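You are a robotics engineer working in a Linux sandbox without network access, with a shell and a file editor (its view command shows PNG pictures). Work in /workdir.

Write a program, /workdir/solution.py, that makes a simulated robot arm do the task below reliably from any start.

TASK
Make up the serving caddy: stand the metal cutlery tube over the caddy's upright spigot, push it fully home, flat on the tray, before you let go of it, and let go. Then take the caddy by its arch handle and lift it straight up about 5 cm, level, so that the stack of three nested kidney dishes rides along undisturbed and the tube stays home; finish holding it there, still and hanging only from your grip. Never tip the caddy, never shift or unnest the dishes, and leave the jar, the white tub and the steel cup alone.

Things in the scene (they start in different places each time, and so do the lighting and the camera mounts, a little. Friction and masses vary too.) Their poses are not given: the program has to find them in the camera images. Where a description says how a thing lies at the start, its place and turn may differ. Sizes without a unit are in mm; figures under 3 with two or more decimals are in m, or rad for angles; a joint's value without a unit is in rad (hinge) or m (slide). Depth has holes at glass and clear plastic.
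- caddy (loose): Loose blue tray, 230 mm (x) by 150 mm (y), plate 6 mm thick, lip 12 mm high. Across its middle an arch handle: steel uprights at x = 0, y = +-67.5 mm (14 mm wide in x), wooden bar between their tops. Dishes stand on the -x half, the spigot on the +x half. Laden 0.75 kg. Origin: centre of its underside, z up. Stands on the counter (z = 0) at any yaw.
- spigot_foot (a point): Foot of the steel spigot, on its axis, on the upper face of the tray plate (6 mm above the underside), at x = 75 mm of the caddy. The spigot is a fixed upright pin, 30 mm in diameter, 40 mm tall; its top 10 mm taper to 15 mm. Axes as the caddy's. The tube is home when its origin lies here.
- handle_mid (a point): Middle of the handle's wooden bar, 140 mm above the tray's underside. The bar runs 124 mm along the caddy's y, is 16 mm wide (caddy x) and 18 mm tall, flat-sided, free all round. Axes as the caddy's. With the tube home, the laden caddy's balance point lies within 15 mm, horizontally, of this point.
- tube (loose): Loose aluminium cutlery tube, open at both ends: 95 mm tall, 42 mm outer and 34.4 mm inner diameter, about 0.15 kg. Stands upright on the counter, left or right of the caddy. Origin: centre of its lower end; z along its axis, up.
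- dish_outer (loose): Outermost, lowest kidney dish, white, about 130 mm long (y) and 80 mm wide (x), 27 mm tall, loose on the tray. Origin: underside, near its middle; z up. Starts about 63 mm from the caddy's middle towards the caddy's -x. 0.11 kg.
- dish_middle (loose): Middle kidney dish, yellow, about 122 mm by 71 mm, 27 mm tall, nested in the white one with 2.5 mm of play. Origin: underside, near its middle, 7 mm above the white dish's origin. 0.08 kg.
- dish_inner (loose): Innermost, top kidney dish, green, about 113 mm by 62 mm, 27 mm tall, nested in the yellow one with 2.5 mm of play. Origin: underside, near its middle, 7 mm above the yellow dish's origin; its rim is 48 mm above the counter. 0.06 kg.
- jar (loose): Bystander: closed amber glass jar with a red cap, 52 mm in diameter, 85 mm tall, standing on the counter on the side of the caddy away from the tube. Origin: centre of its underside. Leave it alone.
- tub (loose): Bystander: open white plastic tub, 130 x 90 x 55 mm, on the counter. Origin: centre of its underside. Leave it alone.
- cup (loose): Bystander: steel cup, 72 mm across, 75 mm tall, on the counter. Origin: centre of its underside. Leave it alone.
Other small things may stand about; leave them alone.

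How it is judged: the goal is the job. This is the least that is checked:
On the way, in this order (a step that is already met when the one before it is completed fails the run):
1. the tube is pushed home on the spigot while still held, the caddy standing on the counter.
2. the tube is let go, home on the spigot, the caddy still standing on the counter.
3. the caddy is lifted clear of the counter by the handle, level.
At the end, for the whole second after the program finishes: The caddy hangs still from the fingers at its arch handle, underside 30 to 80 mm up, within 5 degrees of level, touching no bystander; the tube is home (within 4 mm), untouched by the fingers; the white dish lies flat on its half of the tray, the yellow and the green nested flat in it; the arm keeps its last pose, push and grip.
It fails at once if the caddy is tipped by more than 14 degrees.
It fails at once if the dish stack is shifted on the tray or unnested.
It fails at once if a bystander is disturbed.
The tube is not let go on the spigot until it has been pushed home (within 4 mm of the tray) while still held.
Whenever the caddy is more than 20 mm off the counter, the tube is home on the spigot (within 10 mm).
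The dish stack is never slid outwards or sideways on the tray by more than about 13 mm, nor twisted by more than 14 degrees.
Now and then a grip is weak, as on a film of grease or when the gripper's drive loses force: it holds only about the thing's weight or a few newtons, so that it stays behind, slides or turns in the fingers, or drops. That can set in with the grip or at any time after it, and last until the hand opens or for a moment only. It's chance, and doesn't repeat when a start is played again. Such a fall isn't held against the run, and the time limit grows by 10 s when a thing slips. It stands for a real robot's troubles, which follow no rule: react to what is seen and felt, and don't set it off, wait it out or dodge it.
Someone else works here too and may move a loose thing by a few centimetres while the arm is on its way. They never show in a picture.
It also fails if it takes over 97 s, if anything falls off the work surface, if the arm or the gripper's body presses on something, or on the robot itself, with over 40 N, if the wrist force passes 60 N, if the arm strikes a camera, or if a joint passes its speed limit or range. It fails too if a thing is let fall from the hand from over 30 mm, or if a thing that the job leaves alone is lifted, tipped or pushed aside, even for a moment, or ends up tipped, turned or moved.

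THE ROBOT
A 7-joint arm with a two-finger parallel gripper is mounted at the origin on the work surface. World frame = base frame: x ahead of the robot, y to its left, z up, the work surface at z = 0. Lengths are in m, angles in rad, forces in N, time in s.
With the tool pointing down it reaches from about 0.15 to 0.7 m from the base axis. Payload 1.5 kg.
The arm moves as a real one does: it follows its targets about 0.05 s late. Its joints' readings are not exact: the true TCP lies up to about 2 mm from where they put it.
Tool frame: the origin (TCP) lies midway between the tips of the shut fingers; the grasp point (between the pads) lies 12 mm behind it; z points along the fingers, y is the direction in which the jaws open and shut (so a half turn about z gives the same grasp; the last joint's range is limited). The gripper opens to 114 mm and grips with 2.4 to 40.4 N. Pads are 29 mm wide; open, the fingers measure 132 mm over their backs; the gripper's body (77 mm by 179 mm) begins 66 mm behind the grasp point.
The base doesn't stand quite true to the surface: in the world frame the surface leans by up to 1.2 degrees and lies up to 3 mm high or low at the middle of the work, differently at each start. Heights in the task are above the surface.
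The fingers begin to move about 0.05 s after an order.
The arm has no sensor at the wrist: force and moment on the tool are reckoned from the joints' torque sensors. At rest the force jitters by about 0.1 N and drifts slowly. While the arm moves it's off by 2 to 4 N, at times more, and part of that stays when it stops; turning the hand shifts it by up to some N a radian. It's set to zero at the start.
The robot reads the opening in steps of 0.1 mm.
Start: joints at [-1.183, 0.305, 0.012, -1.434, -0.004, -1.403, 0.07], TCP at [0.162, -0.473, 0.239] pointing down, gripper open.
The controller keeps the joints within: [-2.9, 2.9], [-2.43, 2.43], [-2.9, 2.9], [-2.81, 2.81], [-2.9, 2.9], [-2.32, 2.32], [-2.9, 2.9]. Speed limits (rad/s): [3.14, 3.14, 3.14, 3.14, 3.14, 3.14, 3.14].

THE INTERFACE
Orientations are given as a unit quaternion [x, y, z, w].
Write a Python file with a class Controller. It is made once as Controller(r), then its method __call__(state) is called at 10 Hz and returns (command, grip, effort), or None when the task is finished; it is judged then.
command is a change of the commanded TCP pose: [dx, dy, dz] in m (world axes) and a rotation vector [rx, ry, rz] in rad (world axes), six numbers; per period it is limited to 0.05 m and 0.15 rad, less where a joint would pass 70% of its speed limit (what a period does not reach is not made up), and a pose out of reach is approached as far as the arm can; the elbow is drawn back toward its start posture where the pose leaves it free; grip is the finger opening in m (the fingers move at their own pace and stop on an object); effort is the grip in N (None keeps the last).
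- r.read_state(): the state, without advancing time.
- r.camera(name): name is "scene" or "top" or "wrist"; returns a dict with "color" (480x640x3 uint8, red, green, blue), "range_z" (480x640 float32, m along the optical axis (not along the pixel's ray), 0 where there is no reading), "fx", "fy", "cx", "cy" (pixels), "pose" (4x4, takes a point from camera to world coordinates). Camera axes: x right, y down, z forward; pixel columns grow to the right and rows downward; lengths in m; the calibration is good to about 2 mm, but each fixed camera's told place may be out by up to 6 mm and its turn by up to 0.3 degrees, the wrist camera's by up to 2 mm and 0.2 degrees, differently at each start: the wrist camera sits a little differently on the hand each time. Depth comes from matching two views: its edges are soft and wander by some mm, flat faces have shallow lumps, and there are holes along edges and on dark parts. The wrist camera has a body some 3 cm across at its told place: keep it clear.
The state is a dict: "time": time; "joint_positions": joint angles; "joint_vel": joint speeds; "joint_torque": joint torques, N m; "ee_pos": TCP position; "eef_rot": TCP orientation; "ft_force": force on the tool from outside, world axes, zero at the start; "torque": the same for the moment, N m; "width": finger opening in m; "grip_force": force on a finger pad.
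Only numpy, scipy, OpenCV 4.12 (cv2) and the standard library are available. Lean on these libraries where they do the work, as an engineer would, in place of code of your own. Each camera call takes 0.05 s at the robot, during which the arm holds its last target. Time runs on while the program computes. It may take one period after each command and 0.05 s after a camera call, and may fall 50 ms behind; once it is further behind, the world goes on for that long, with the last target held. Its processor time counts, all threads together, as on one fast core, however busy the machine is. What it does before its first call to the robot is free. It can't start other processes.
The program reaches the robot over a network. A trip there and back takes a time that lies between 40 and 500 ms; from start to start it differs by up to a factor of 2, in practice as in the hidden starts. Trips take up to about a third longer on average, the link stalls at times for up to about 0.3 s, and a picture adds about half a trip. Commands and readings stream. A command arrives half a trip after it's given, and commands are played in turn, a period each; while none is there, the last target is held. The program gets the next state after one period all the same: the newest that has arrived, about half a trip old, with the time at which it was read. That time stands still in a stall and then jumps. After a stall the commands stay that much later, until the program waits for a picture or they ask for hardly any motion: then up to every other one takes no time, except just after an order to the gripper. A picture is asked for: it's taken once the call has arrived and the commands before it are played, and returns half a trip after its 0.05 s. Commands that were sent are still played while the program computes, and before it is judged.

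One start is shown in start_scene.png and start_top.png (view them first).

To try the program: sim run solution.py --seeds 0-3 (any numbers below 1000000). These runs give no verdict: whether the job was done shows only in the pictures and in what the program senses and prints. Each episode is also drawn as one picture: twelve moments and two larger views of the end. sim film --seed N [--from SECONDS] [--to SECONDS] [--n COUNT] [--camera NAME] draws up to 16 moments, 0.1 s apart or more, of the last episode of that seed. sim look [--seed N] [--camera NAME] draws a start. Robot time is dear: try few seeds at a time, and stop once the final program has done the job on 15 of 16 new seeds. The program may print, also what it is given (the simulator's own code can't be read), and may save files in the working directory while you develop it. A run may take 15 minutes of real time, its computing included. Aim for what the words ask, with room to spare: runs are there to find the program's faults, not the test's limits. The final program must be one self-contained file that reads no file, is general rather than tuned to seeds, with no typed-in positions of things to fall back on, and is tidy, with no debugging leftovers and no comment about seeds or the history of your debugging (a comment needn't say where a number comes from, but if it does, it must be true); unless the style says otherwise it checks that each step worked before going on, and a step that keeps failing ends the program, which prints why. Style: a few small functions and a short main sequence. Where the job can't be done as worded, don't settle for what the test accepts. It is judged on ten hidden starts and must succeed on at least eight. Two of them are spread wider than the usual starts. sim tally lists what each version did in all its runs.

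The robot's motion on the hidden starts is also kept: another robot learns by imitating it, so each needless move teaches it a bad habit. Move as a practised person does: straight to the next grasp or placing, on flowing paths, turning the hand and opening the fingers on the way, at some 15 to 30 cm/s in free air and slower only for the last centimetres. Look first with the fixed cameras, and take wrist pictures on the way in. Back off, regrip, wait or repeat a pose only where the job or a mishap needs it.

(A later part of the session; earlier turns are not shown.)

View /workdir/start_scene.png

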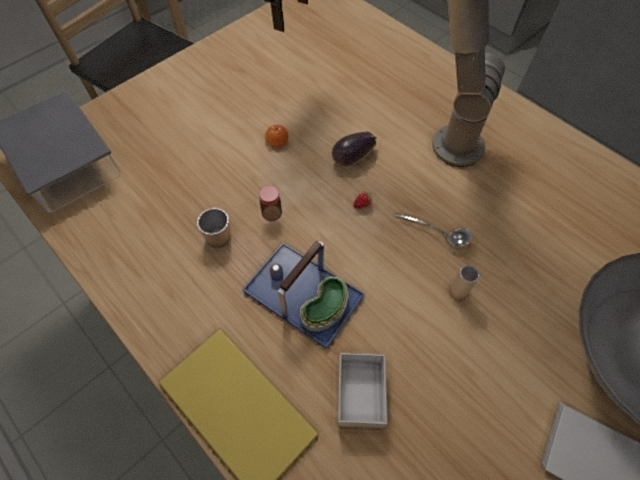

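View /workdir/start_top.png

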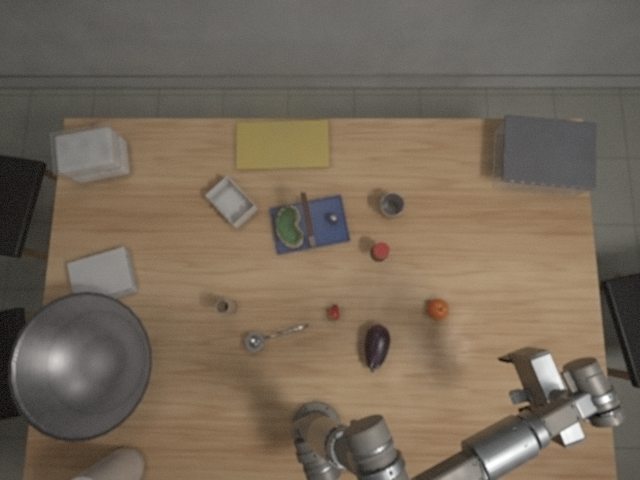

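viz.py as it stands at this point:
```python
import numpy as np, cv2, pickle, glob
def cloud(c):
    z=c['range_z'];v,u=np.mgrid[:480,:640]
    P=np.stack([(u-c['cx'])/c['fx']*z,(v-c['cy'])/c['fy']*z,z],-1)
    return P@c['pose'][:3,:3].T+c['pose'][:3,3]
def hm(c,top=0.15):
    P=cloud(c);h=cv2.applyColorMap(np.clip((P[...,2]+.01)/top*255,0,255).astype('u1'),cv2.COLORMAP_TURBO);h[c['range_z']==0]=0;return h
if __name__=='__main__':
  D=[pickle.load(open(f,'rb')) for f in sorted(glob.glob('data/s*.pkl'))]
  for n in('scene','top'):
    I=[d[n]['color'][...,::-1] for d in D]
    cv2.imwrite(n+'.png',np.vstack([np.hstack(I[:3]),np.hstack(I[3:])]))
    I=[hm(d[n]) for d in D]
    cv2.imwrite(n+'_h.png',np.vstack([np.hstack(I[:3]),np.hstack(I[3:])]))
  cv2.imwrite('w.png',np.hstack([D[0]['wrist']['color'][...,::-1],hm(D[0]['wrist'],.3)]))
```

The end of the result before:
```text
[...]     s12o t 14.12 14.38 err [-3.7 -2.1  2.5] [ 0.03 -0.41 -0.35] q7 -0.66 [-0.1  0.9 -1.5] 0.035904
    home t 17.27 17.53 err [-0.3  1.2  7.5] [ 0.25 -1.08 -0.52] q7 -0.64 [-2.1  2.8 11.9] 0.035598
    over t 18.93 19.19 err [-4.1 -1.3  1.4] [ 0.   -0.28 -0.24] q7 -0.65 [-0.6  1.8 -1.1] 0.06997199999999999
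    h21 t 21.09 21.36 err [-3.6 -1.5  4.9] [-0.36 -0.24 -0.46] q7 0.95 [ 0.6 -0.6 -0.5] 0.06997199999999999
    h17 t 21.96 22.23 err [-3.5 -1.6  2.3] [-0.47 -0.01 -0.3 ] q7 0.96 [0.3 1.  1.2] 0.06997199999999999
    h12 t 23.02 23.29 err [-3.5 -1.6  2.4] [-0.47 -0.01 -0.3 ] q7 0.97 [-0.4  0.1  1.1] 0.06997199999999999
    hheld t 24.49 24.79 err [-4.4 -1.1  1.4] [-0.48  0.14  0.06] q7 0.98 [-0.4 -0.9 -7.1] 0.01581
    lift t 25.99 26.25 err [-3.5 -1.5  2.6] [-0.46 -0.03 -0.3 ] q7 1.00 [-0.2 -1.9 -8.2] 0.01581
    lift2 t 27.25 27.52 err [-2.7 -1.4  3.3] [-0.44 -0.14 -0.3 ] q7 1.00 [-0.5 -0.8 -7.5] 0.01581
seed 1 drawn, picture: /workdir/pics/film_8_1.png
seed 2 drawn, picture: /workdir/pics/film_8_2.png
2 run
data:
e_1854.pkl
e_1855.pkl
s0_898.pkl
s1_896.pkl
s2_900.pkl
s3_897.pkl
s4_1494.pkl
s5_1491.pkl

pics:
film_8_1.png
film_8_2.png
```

```bash
cd /workdir; cat > sheet.py <<'E'
from viz import *
import sys
for k,f in enumerate(sorted(glob.glob('data/e_*.pkl'))):
    log,pics,info=pickle.load(open(f,'rb'));print(f,info)
    sel=[p for p in pics if p[0] in('t19','t12','held','s23','s12','s12o','home','over','h21','h17','hheld','lift2')]
    I=[cv2.putText(p[1]['color'][...,::-1].copy(),p[0],(10,460),0,1,(0,255,255),2) for p in sel]
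    cv2.imwrite('c%d.png'%k,np.vstack([np.hstack(I[i:i+3]) for i in(0,3,6,9)]))
    I=[hm(p[1],.2) for p in sel]
    cv2.imwrite('d%d.png'%k,np.vstack([np.hstack(I[i:i+3]) for i in(0,3,6,9)]))
E
python3 sheet.py
```

View /workdir/c0.png

View /workdir/d0.png

View /workdir/c1.png

View /workdir/pics/film_8_1.png

```text
data/e_1854.pkl (array([ 0.00565226,  0.01707978, -0.00157542]), array([0.58406353, 0.0692578 ]), np.float64(3.891701735435792), array([ 0.52842997, -0.27943968]))
data/e_1855.pkl (array([-0.01597903,  0.00267452,  0.007086  ]), array([ 0.63121617, -0.05492616]), np.float64(4.659748405645965), array([ 0.46008403, -0.38208289]))
```

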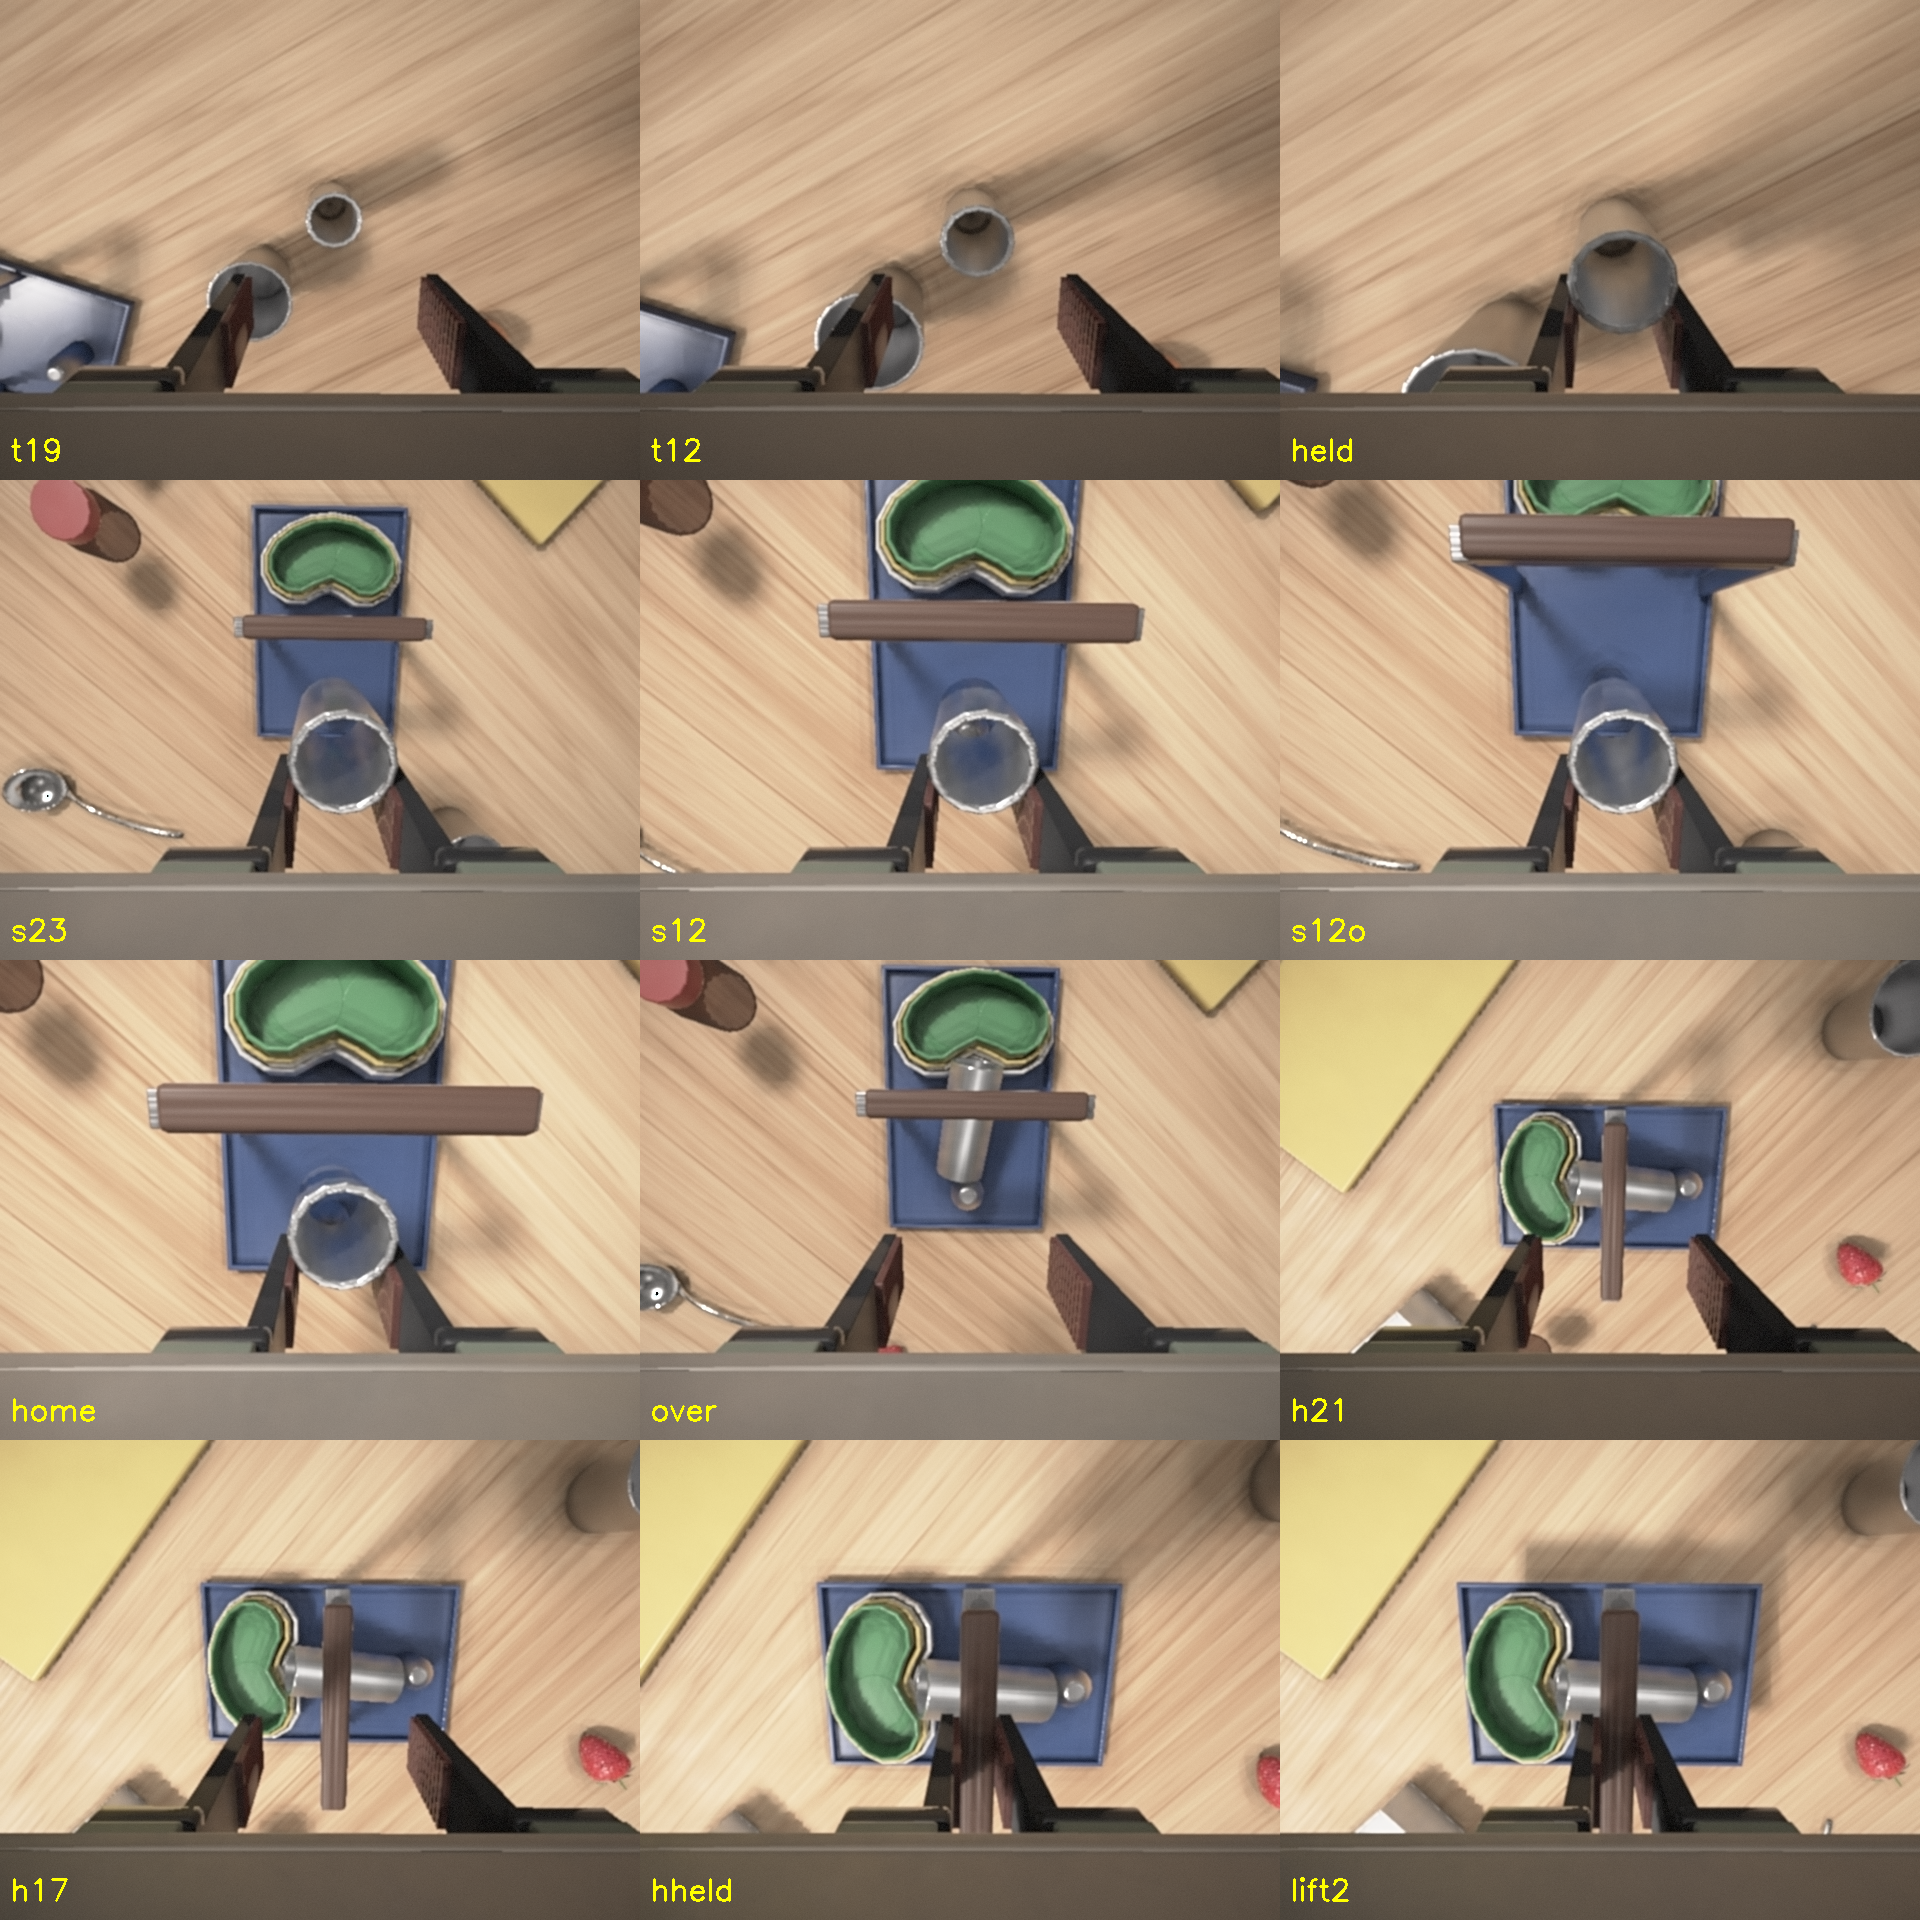

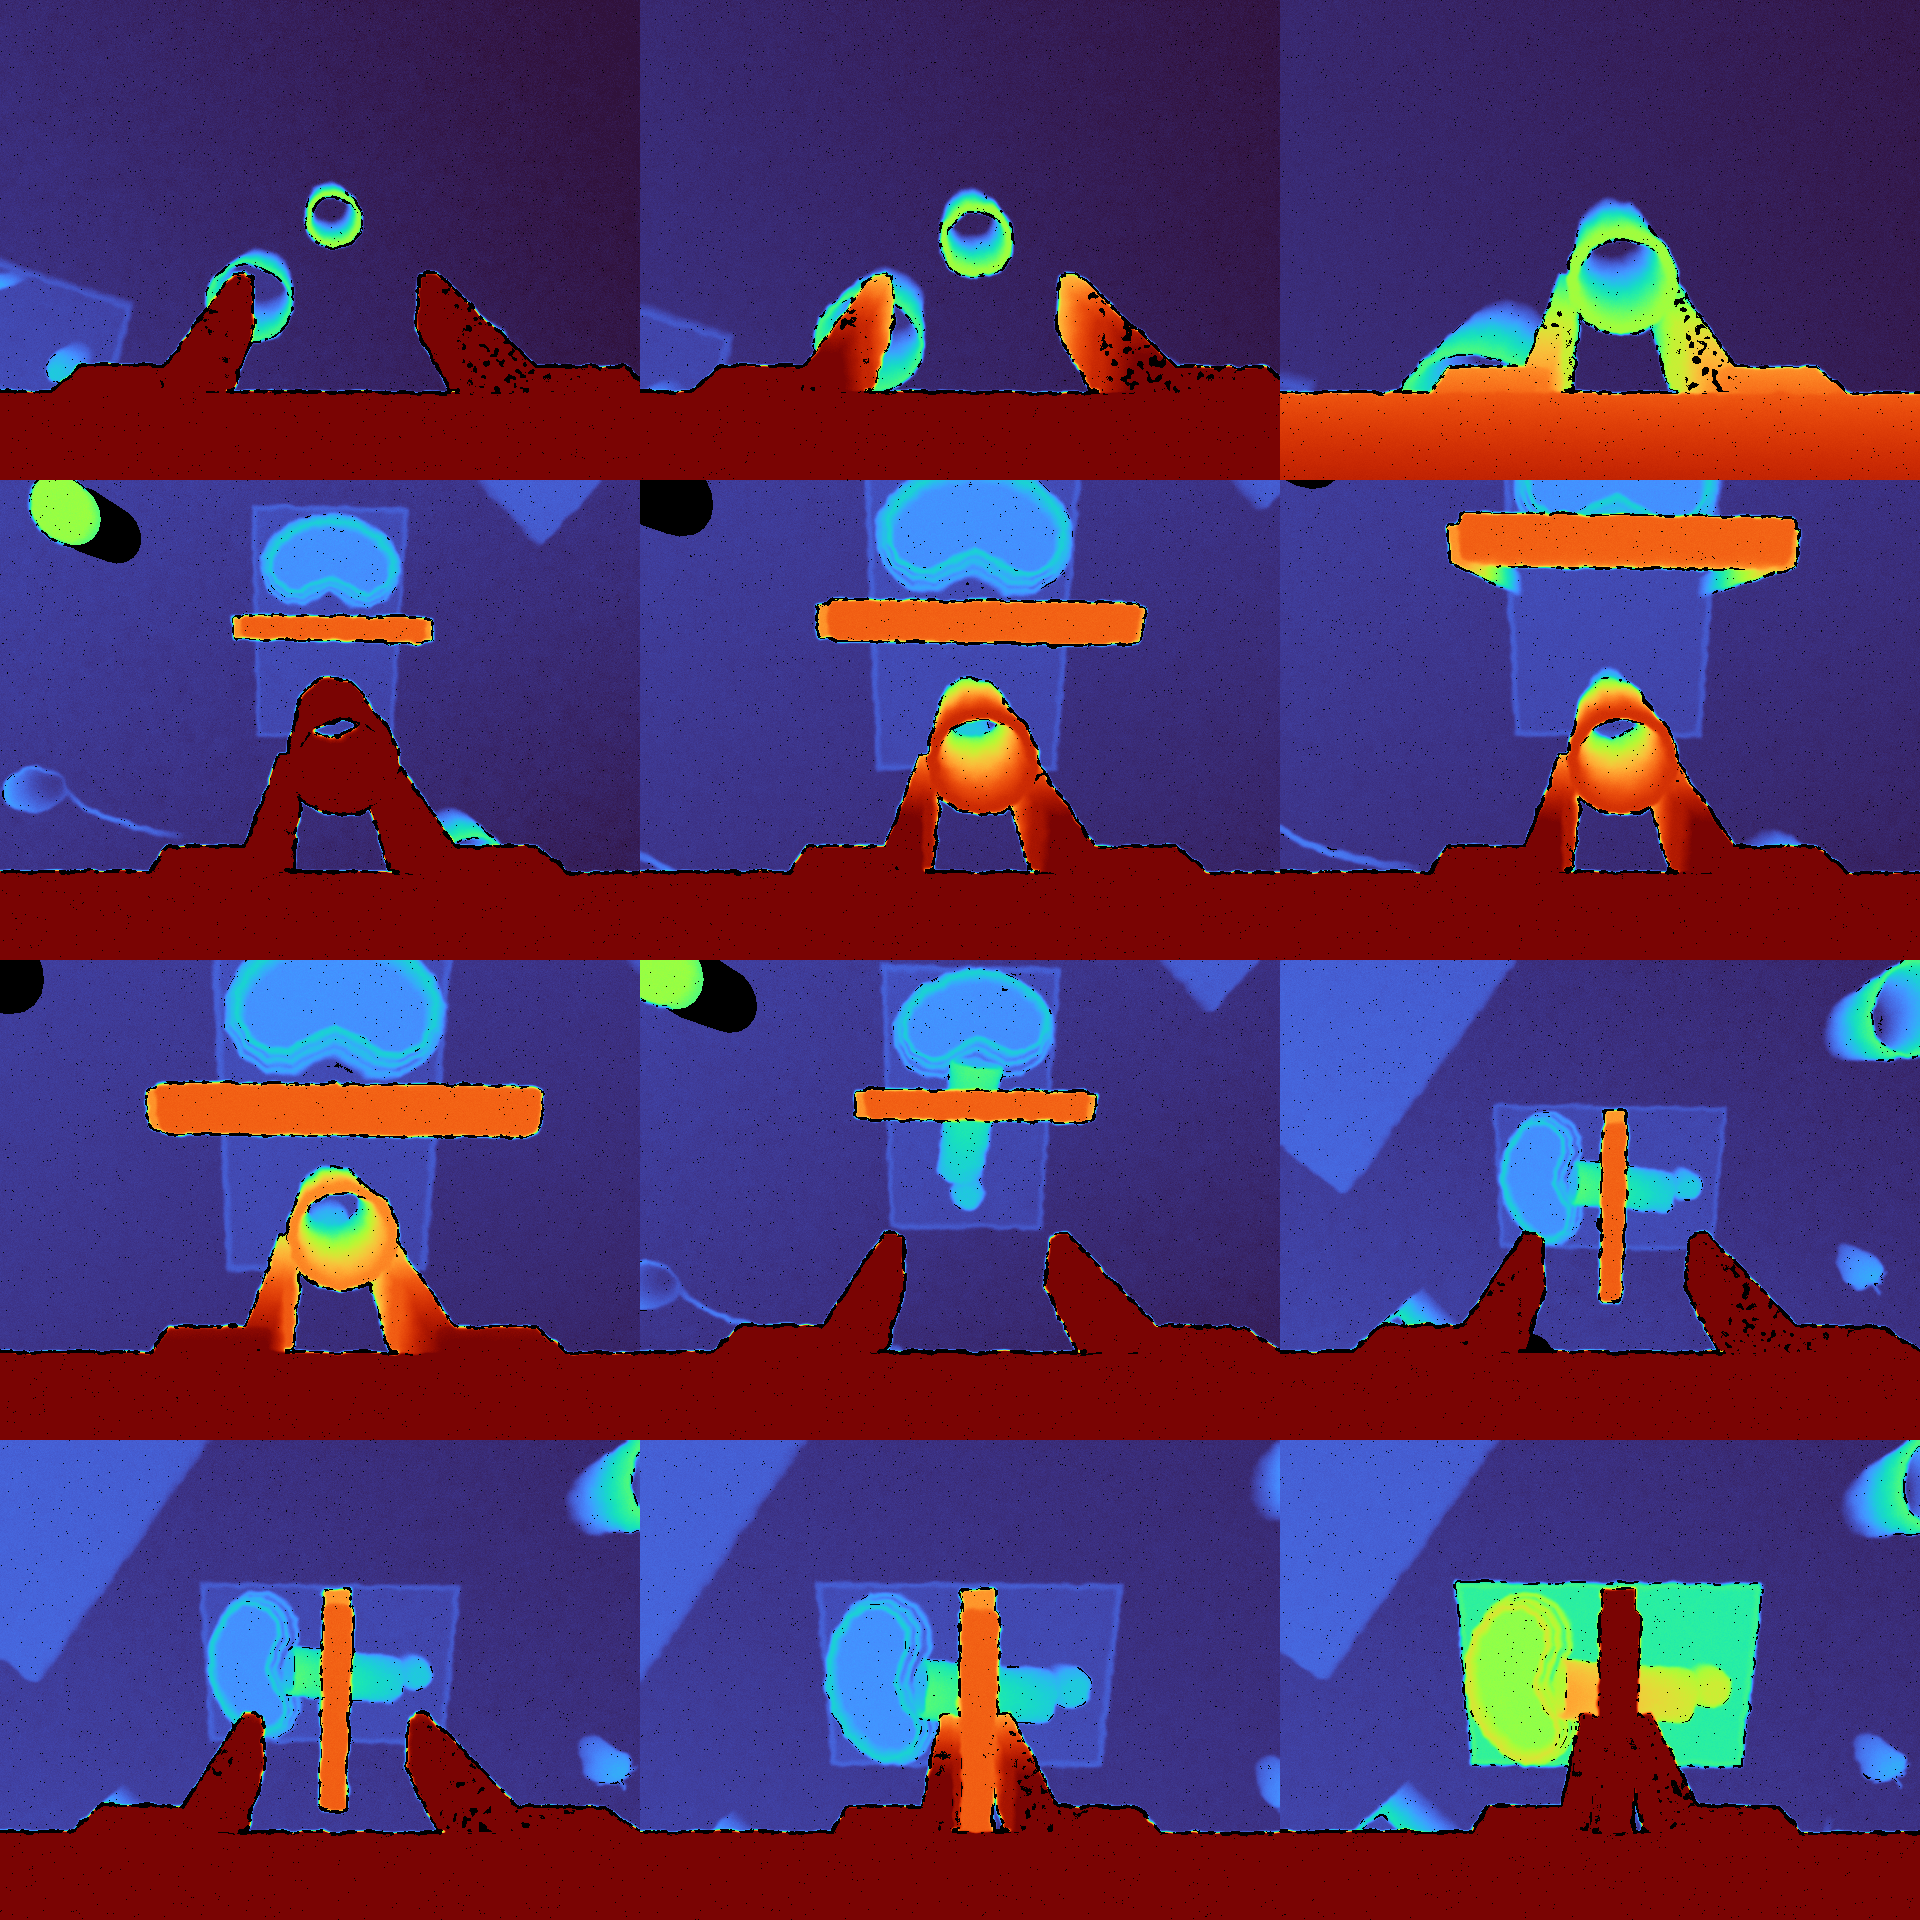

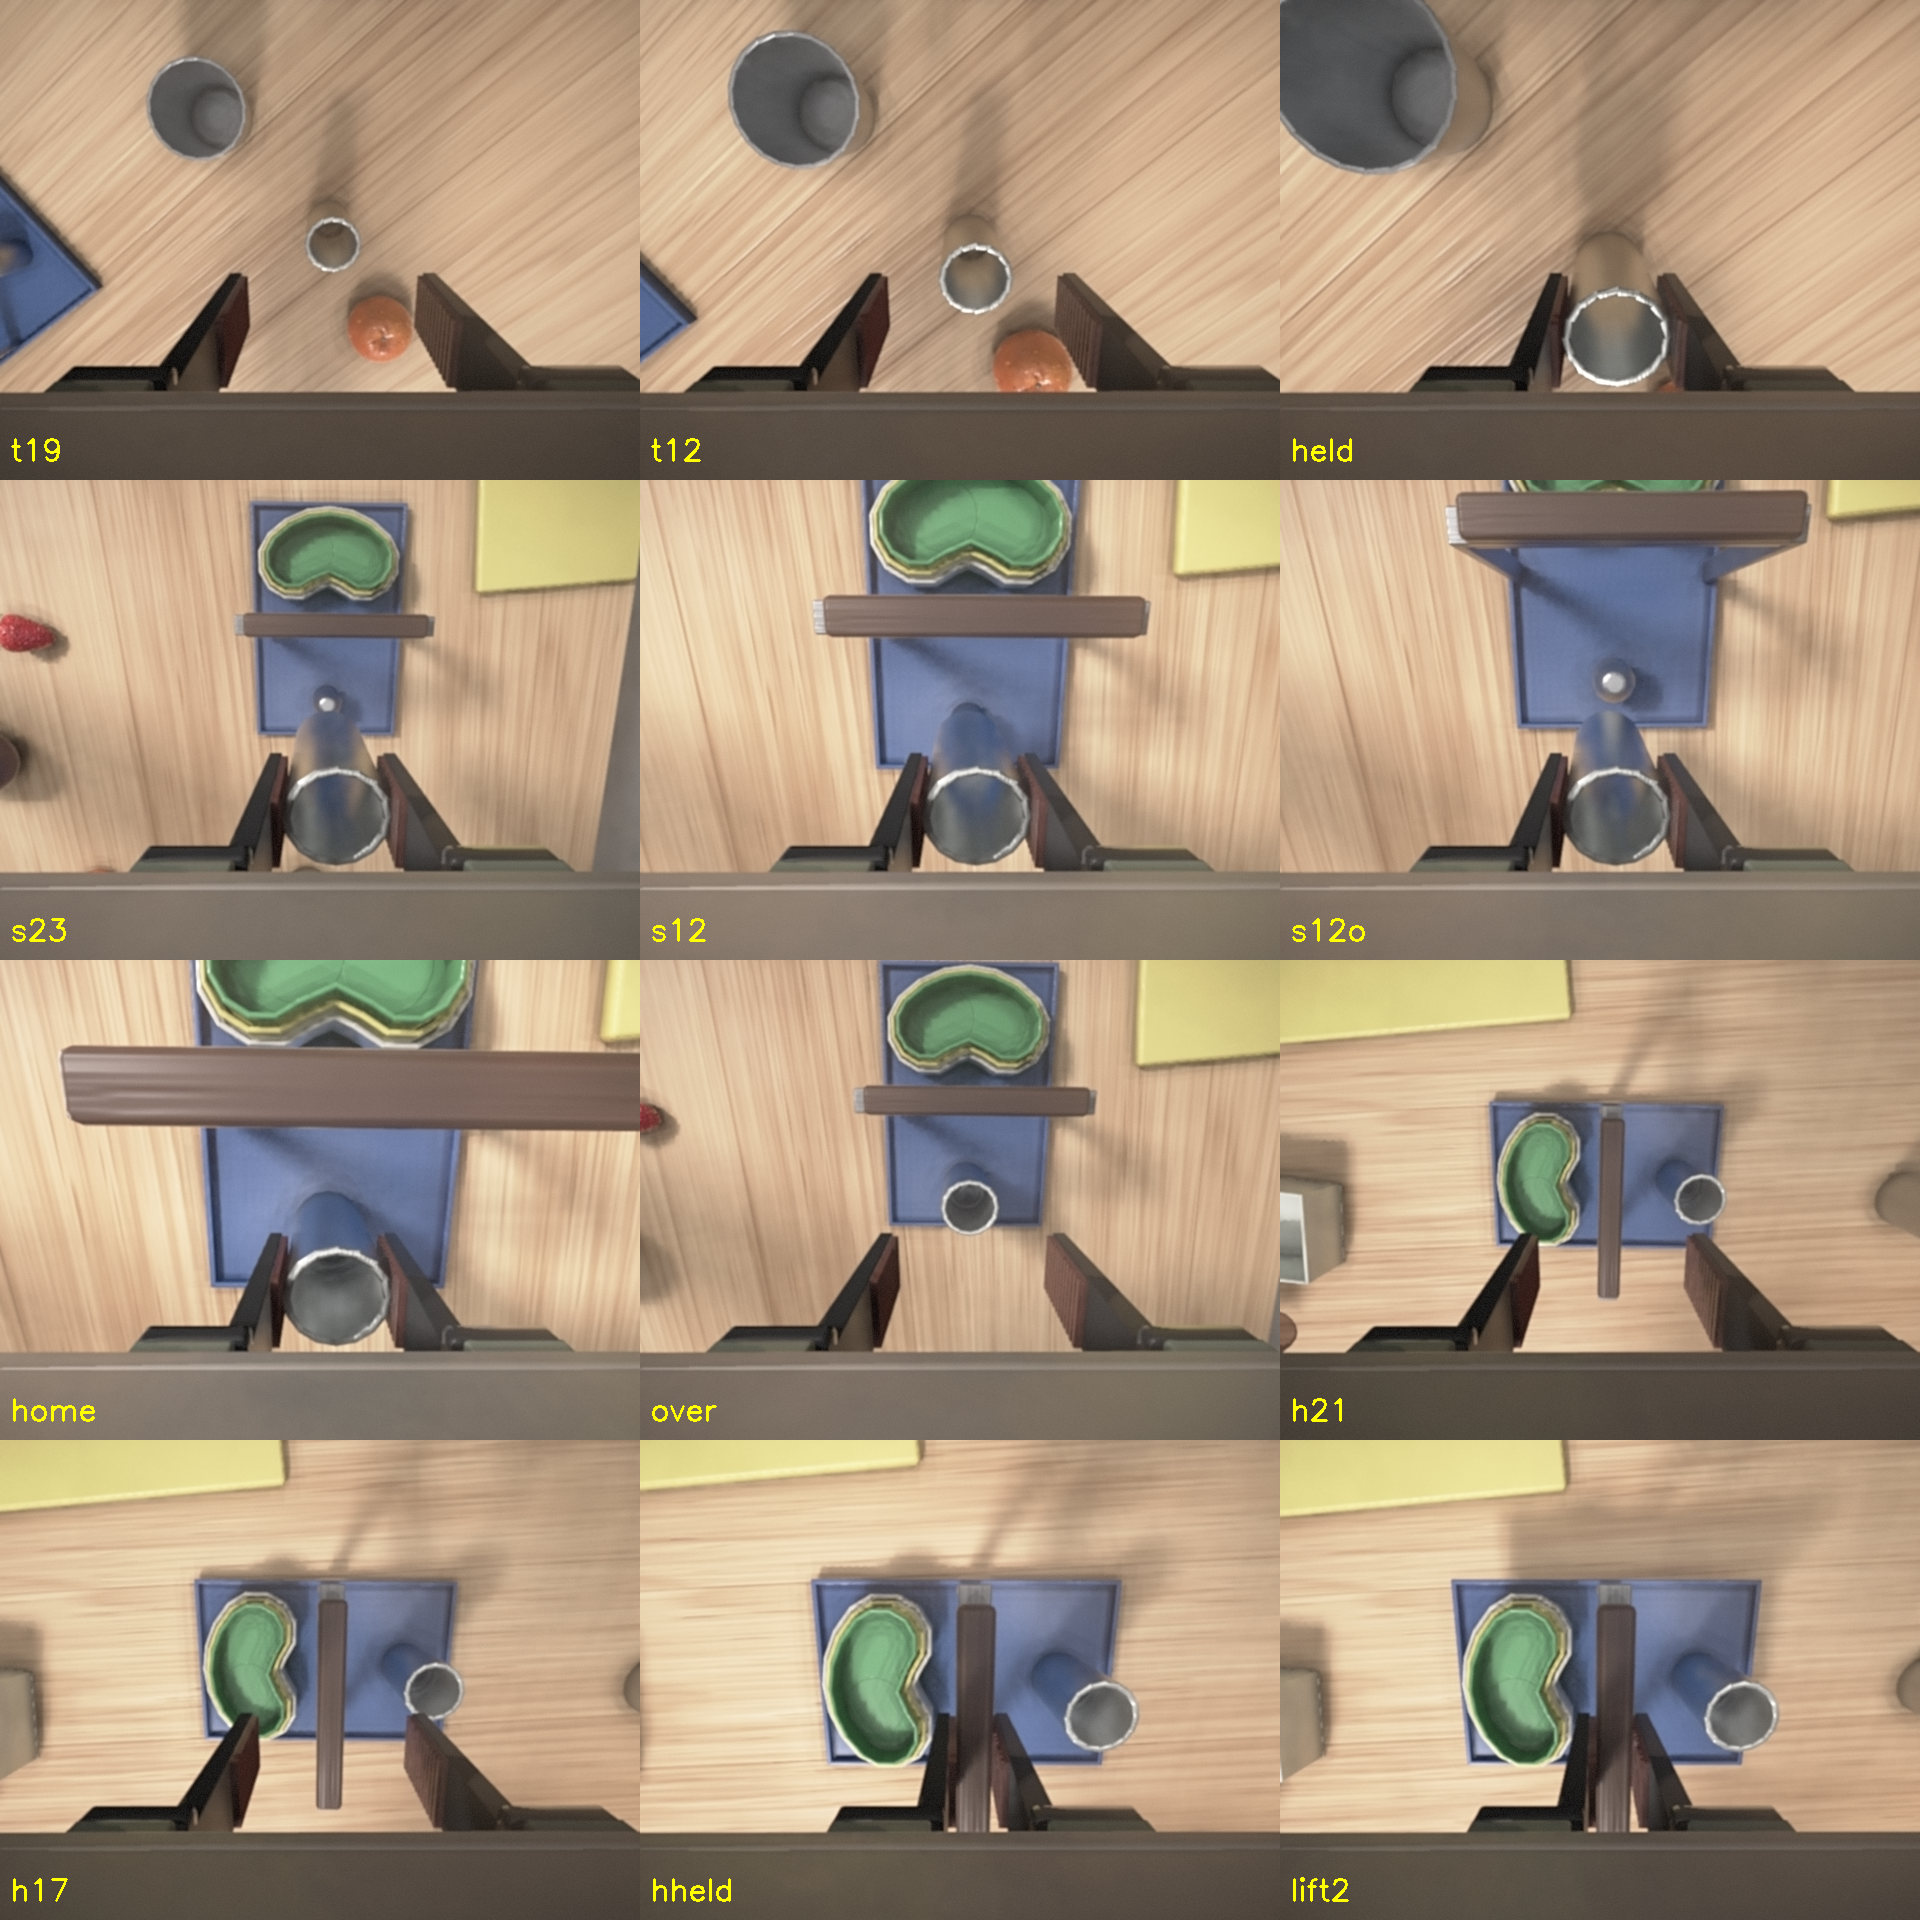

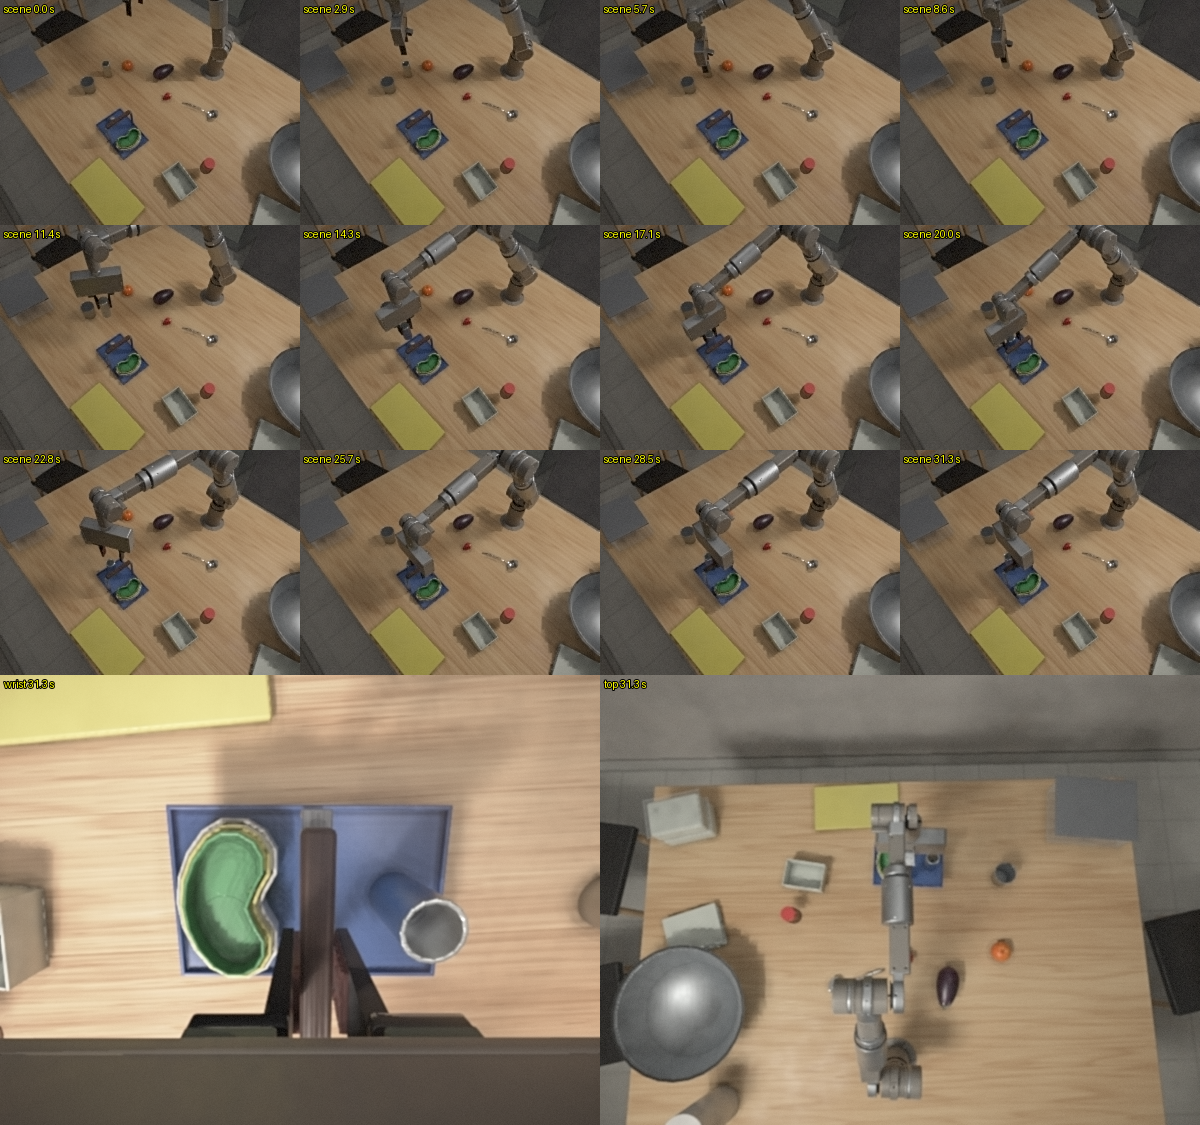

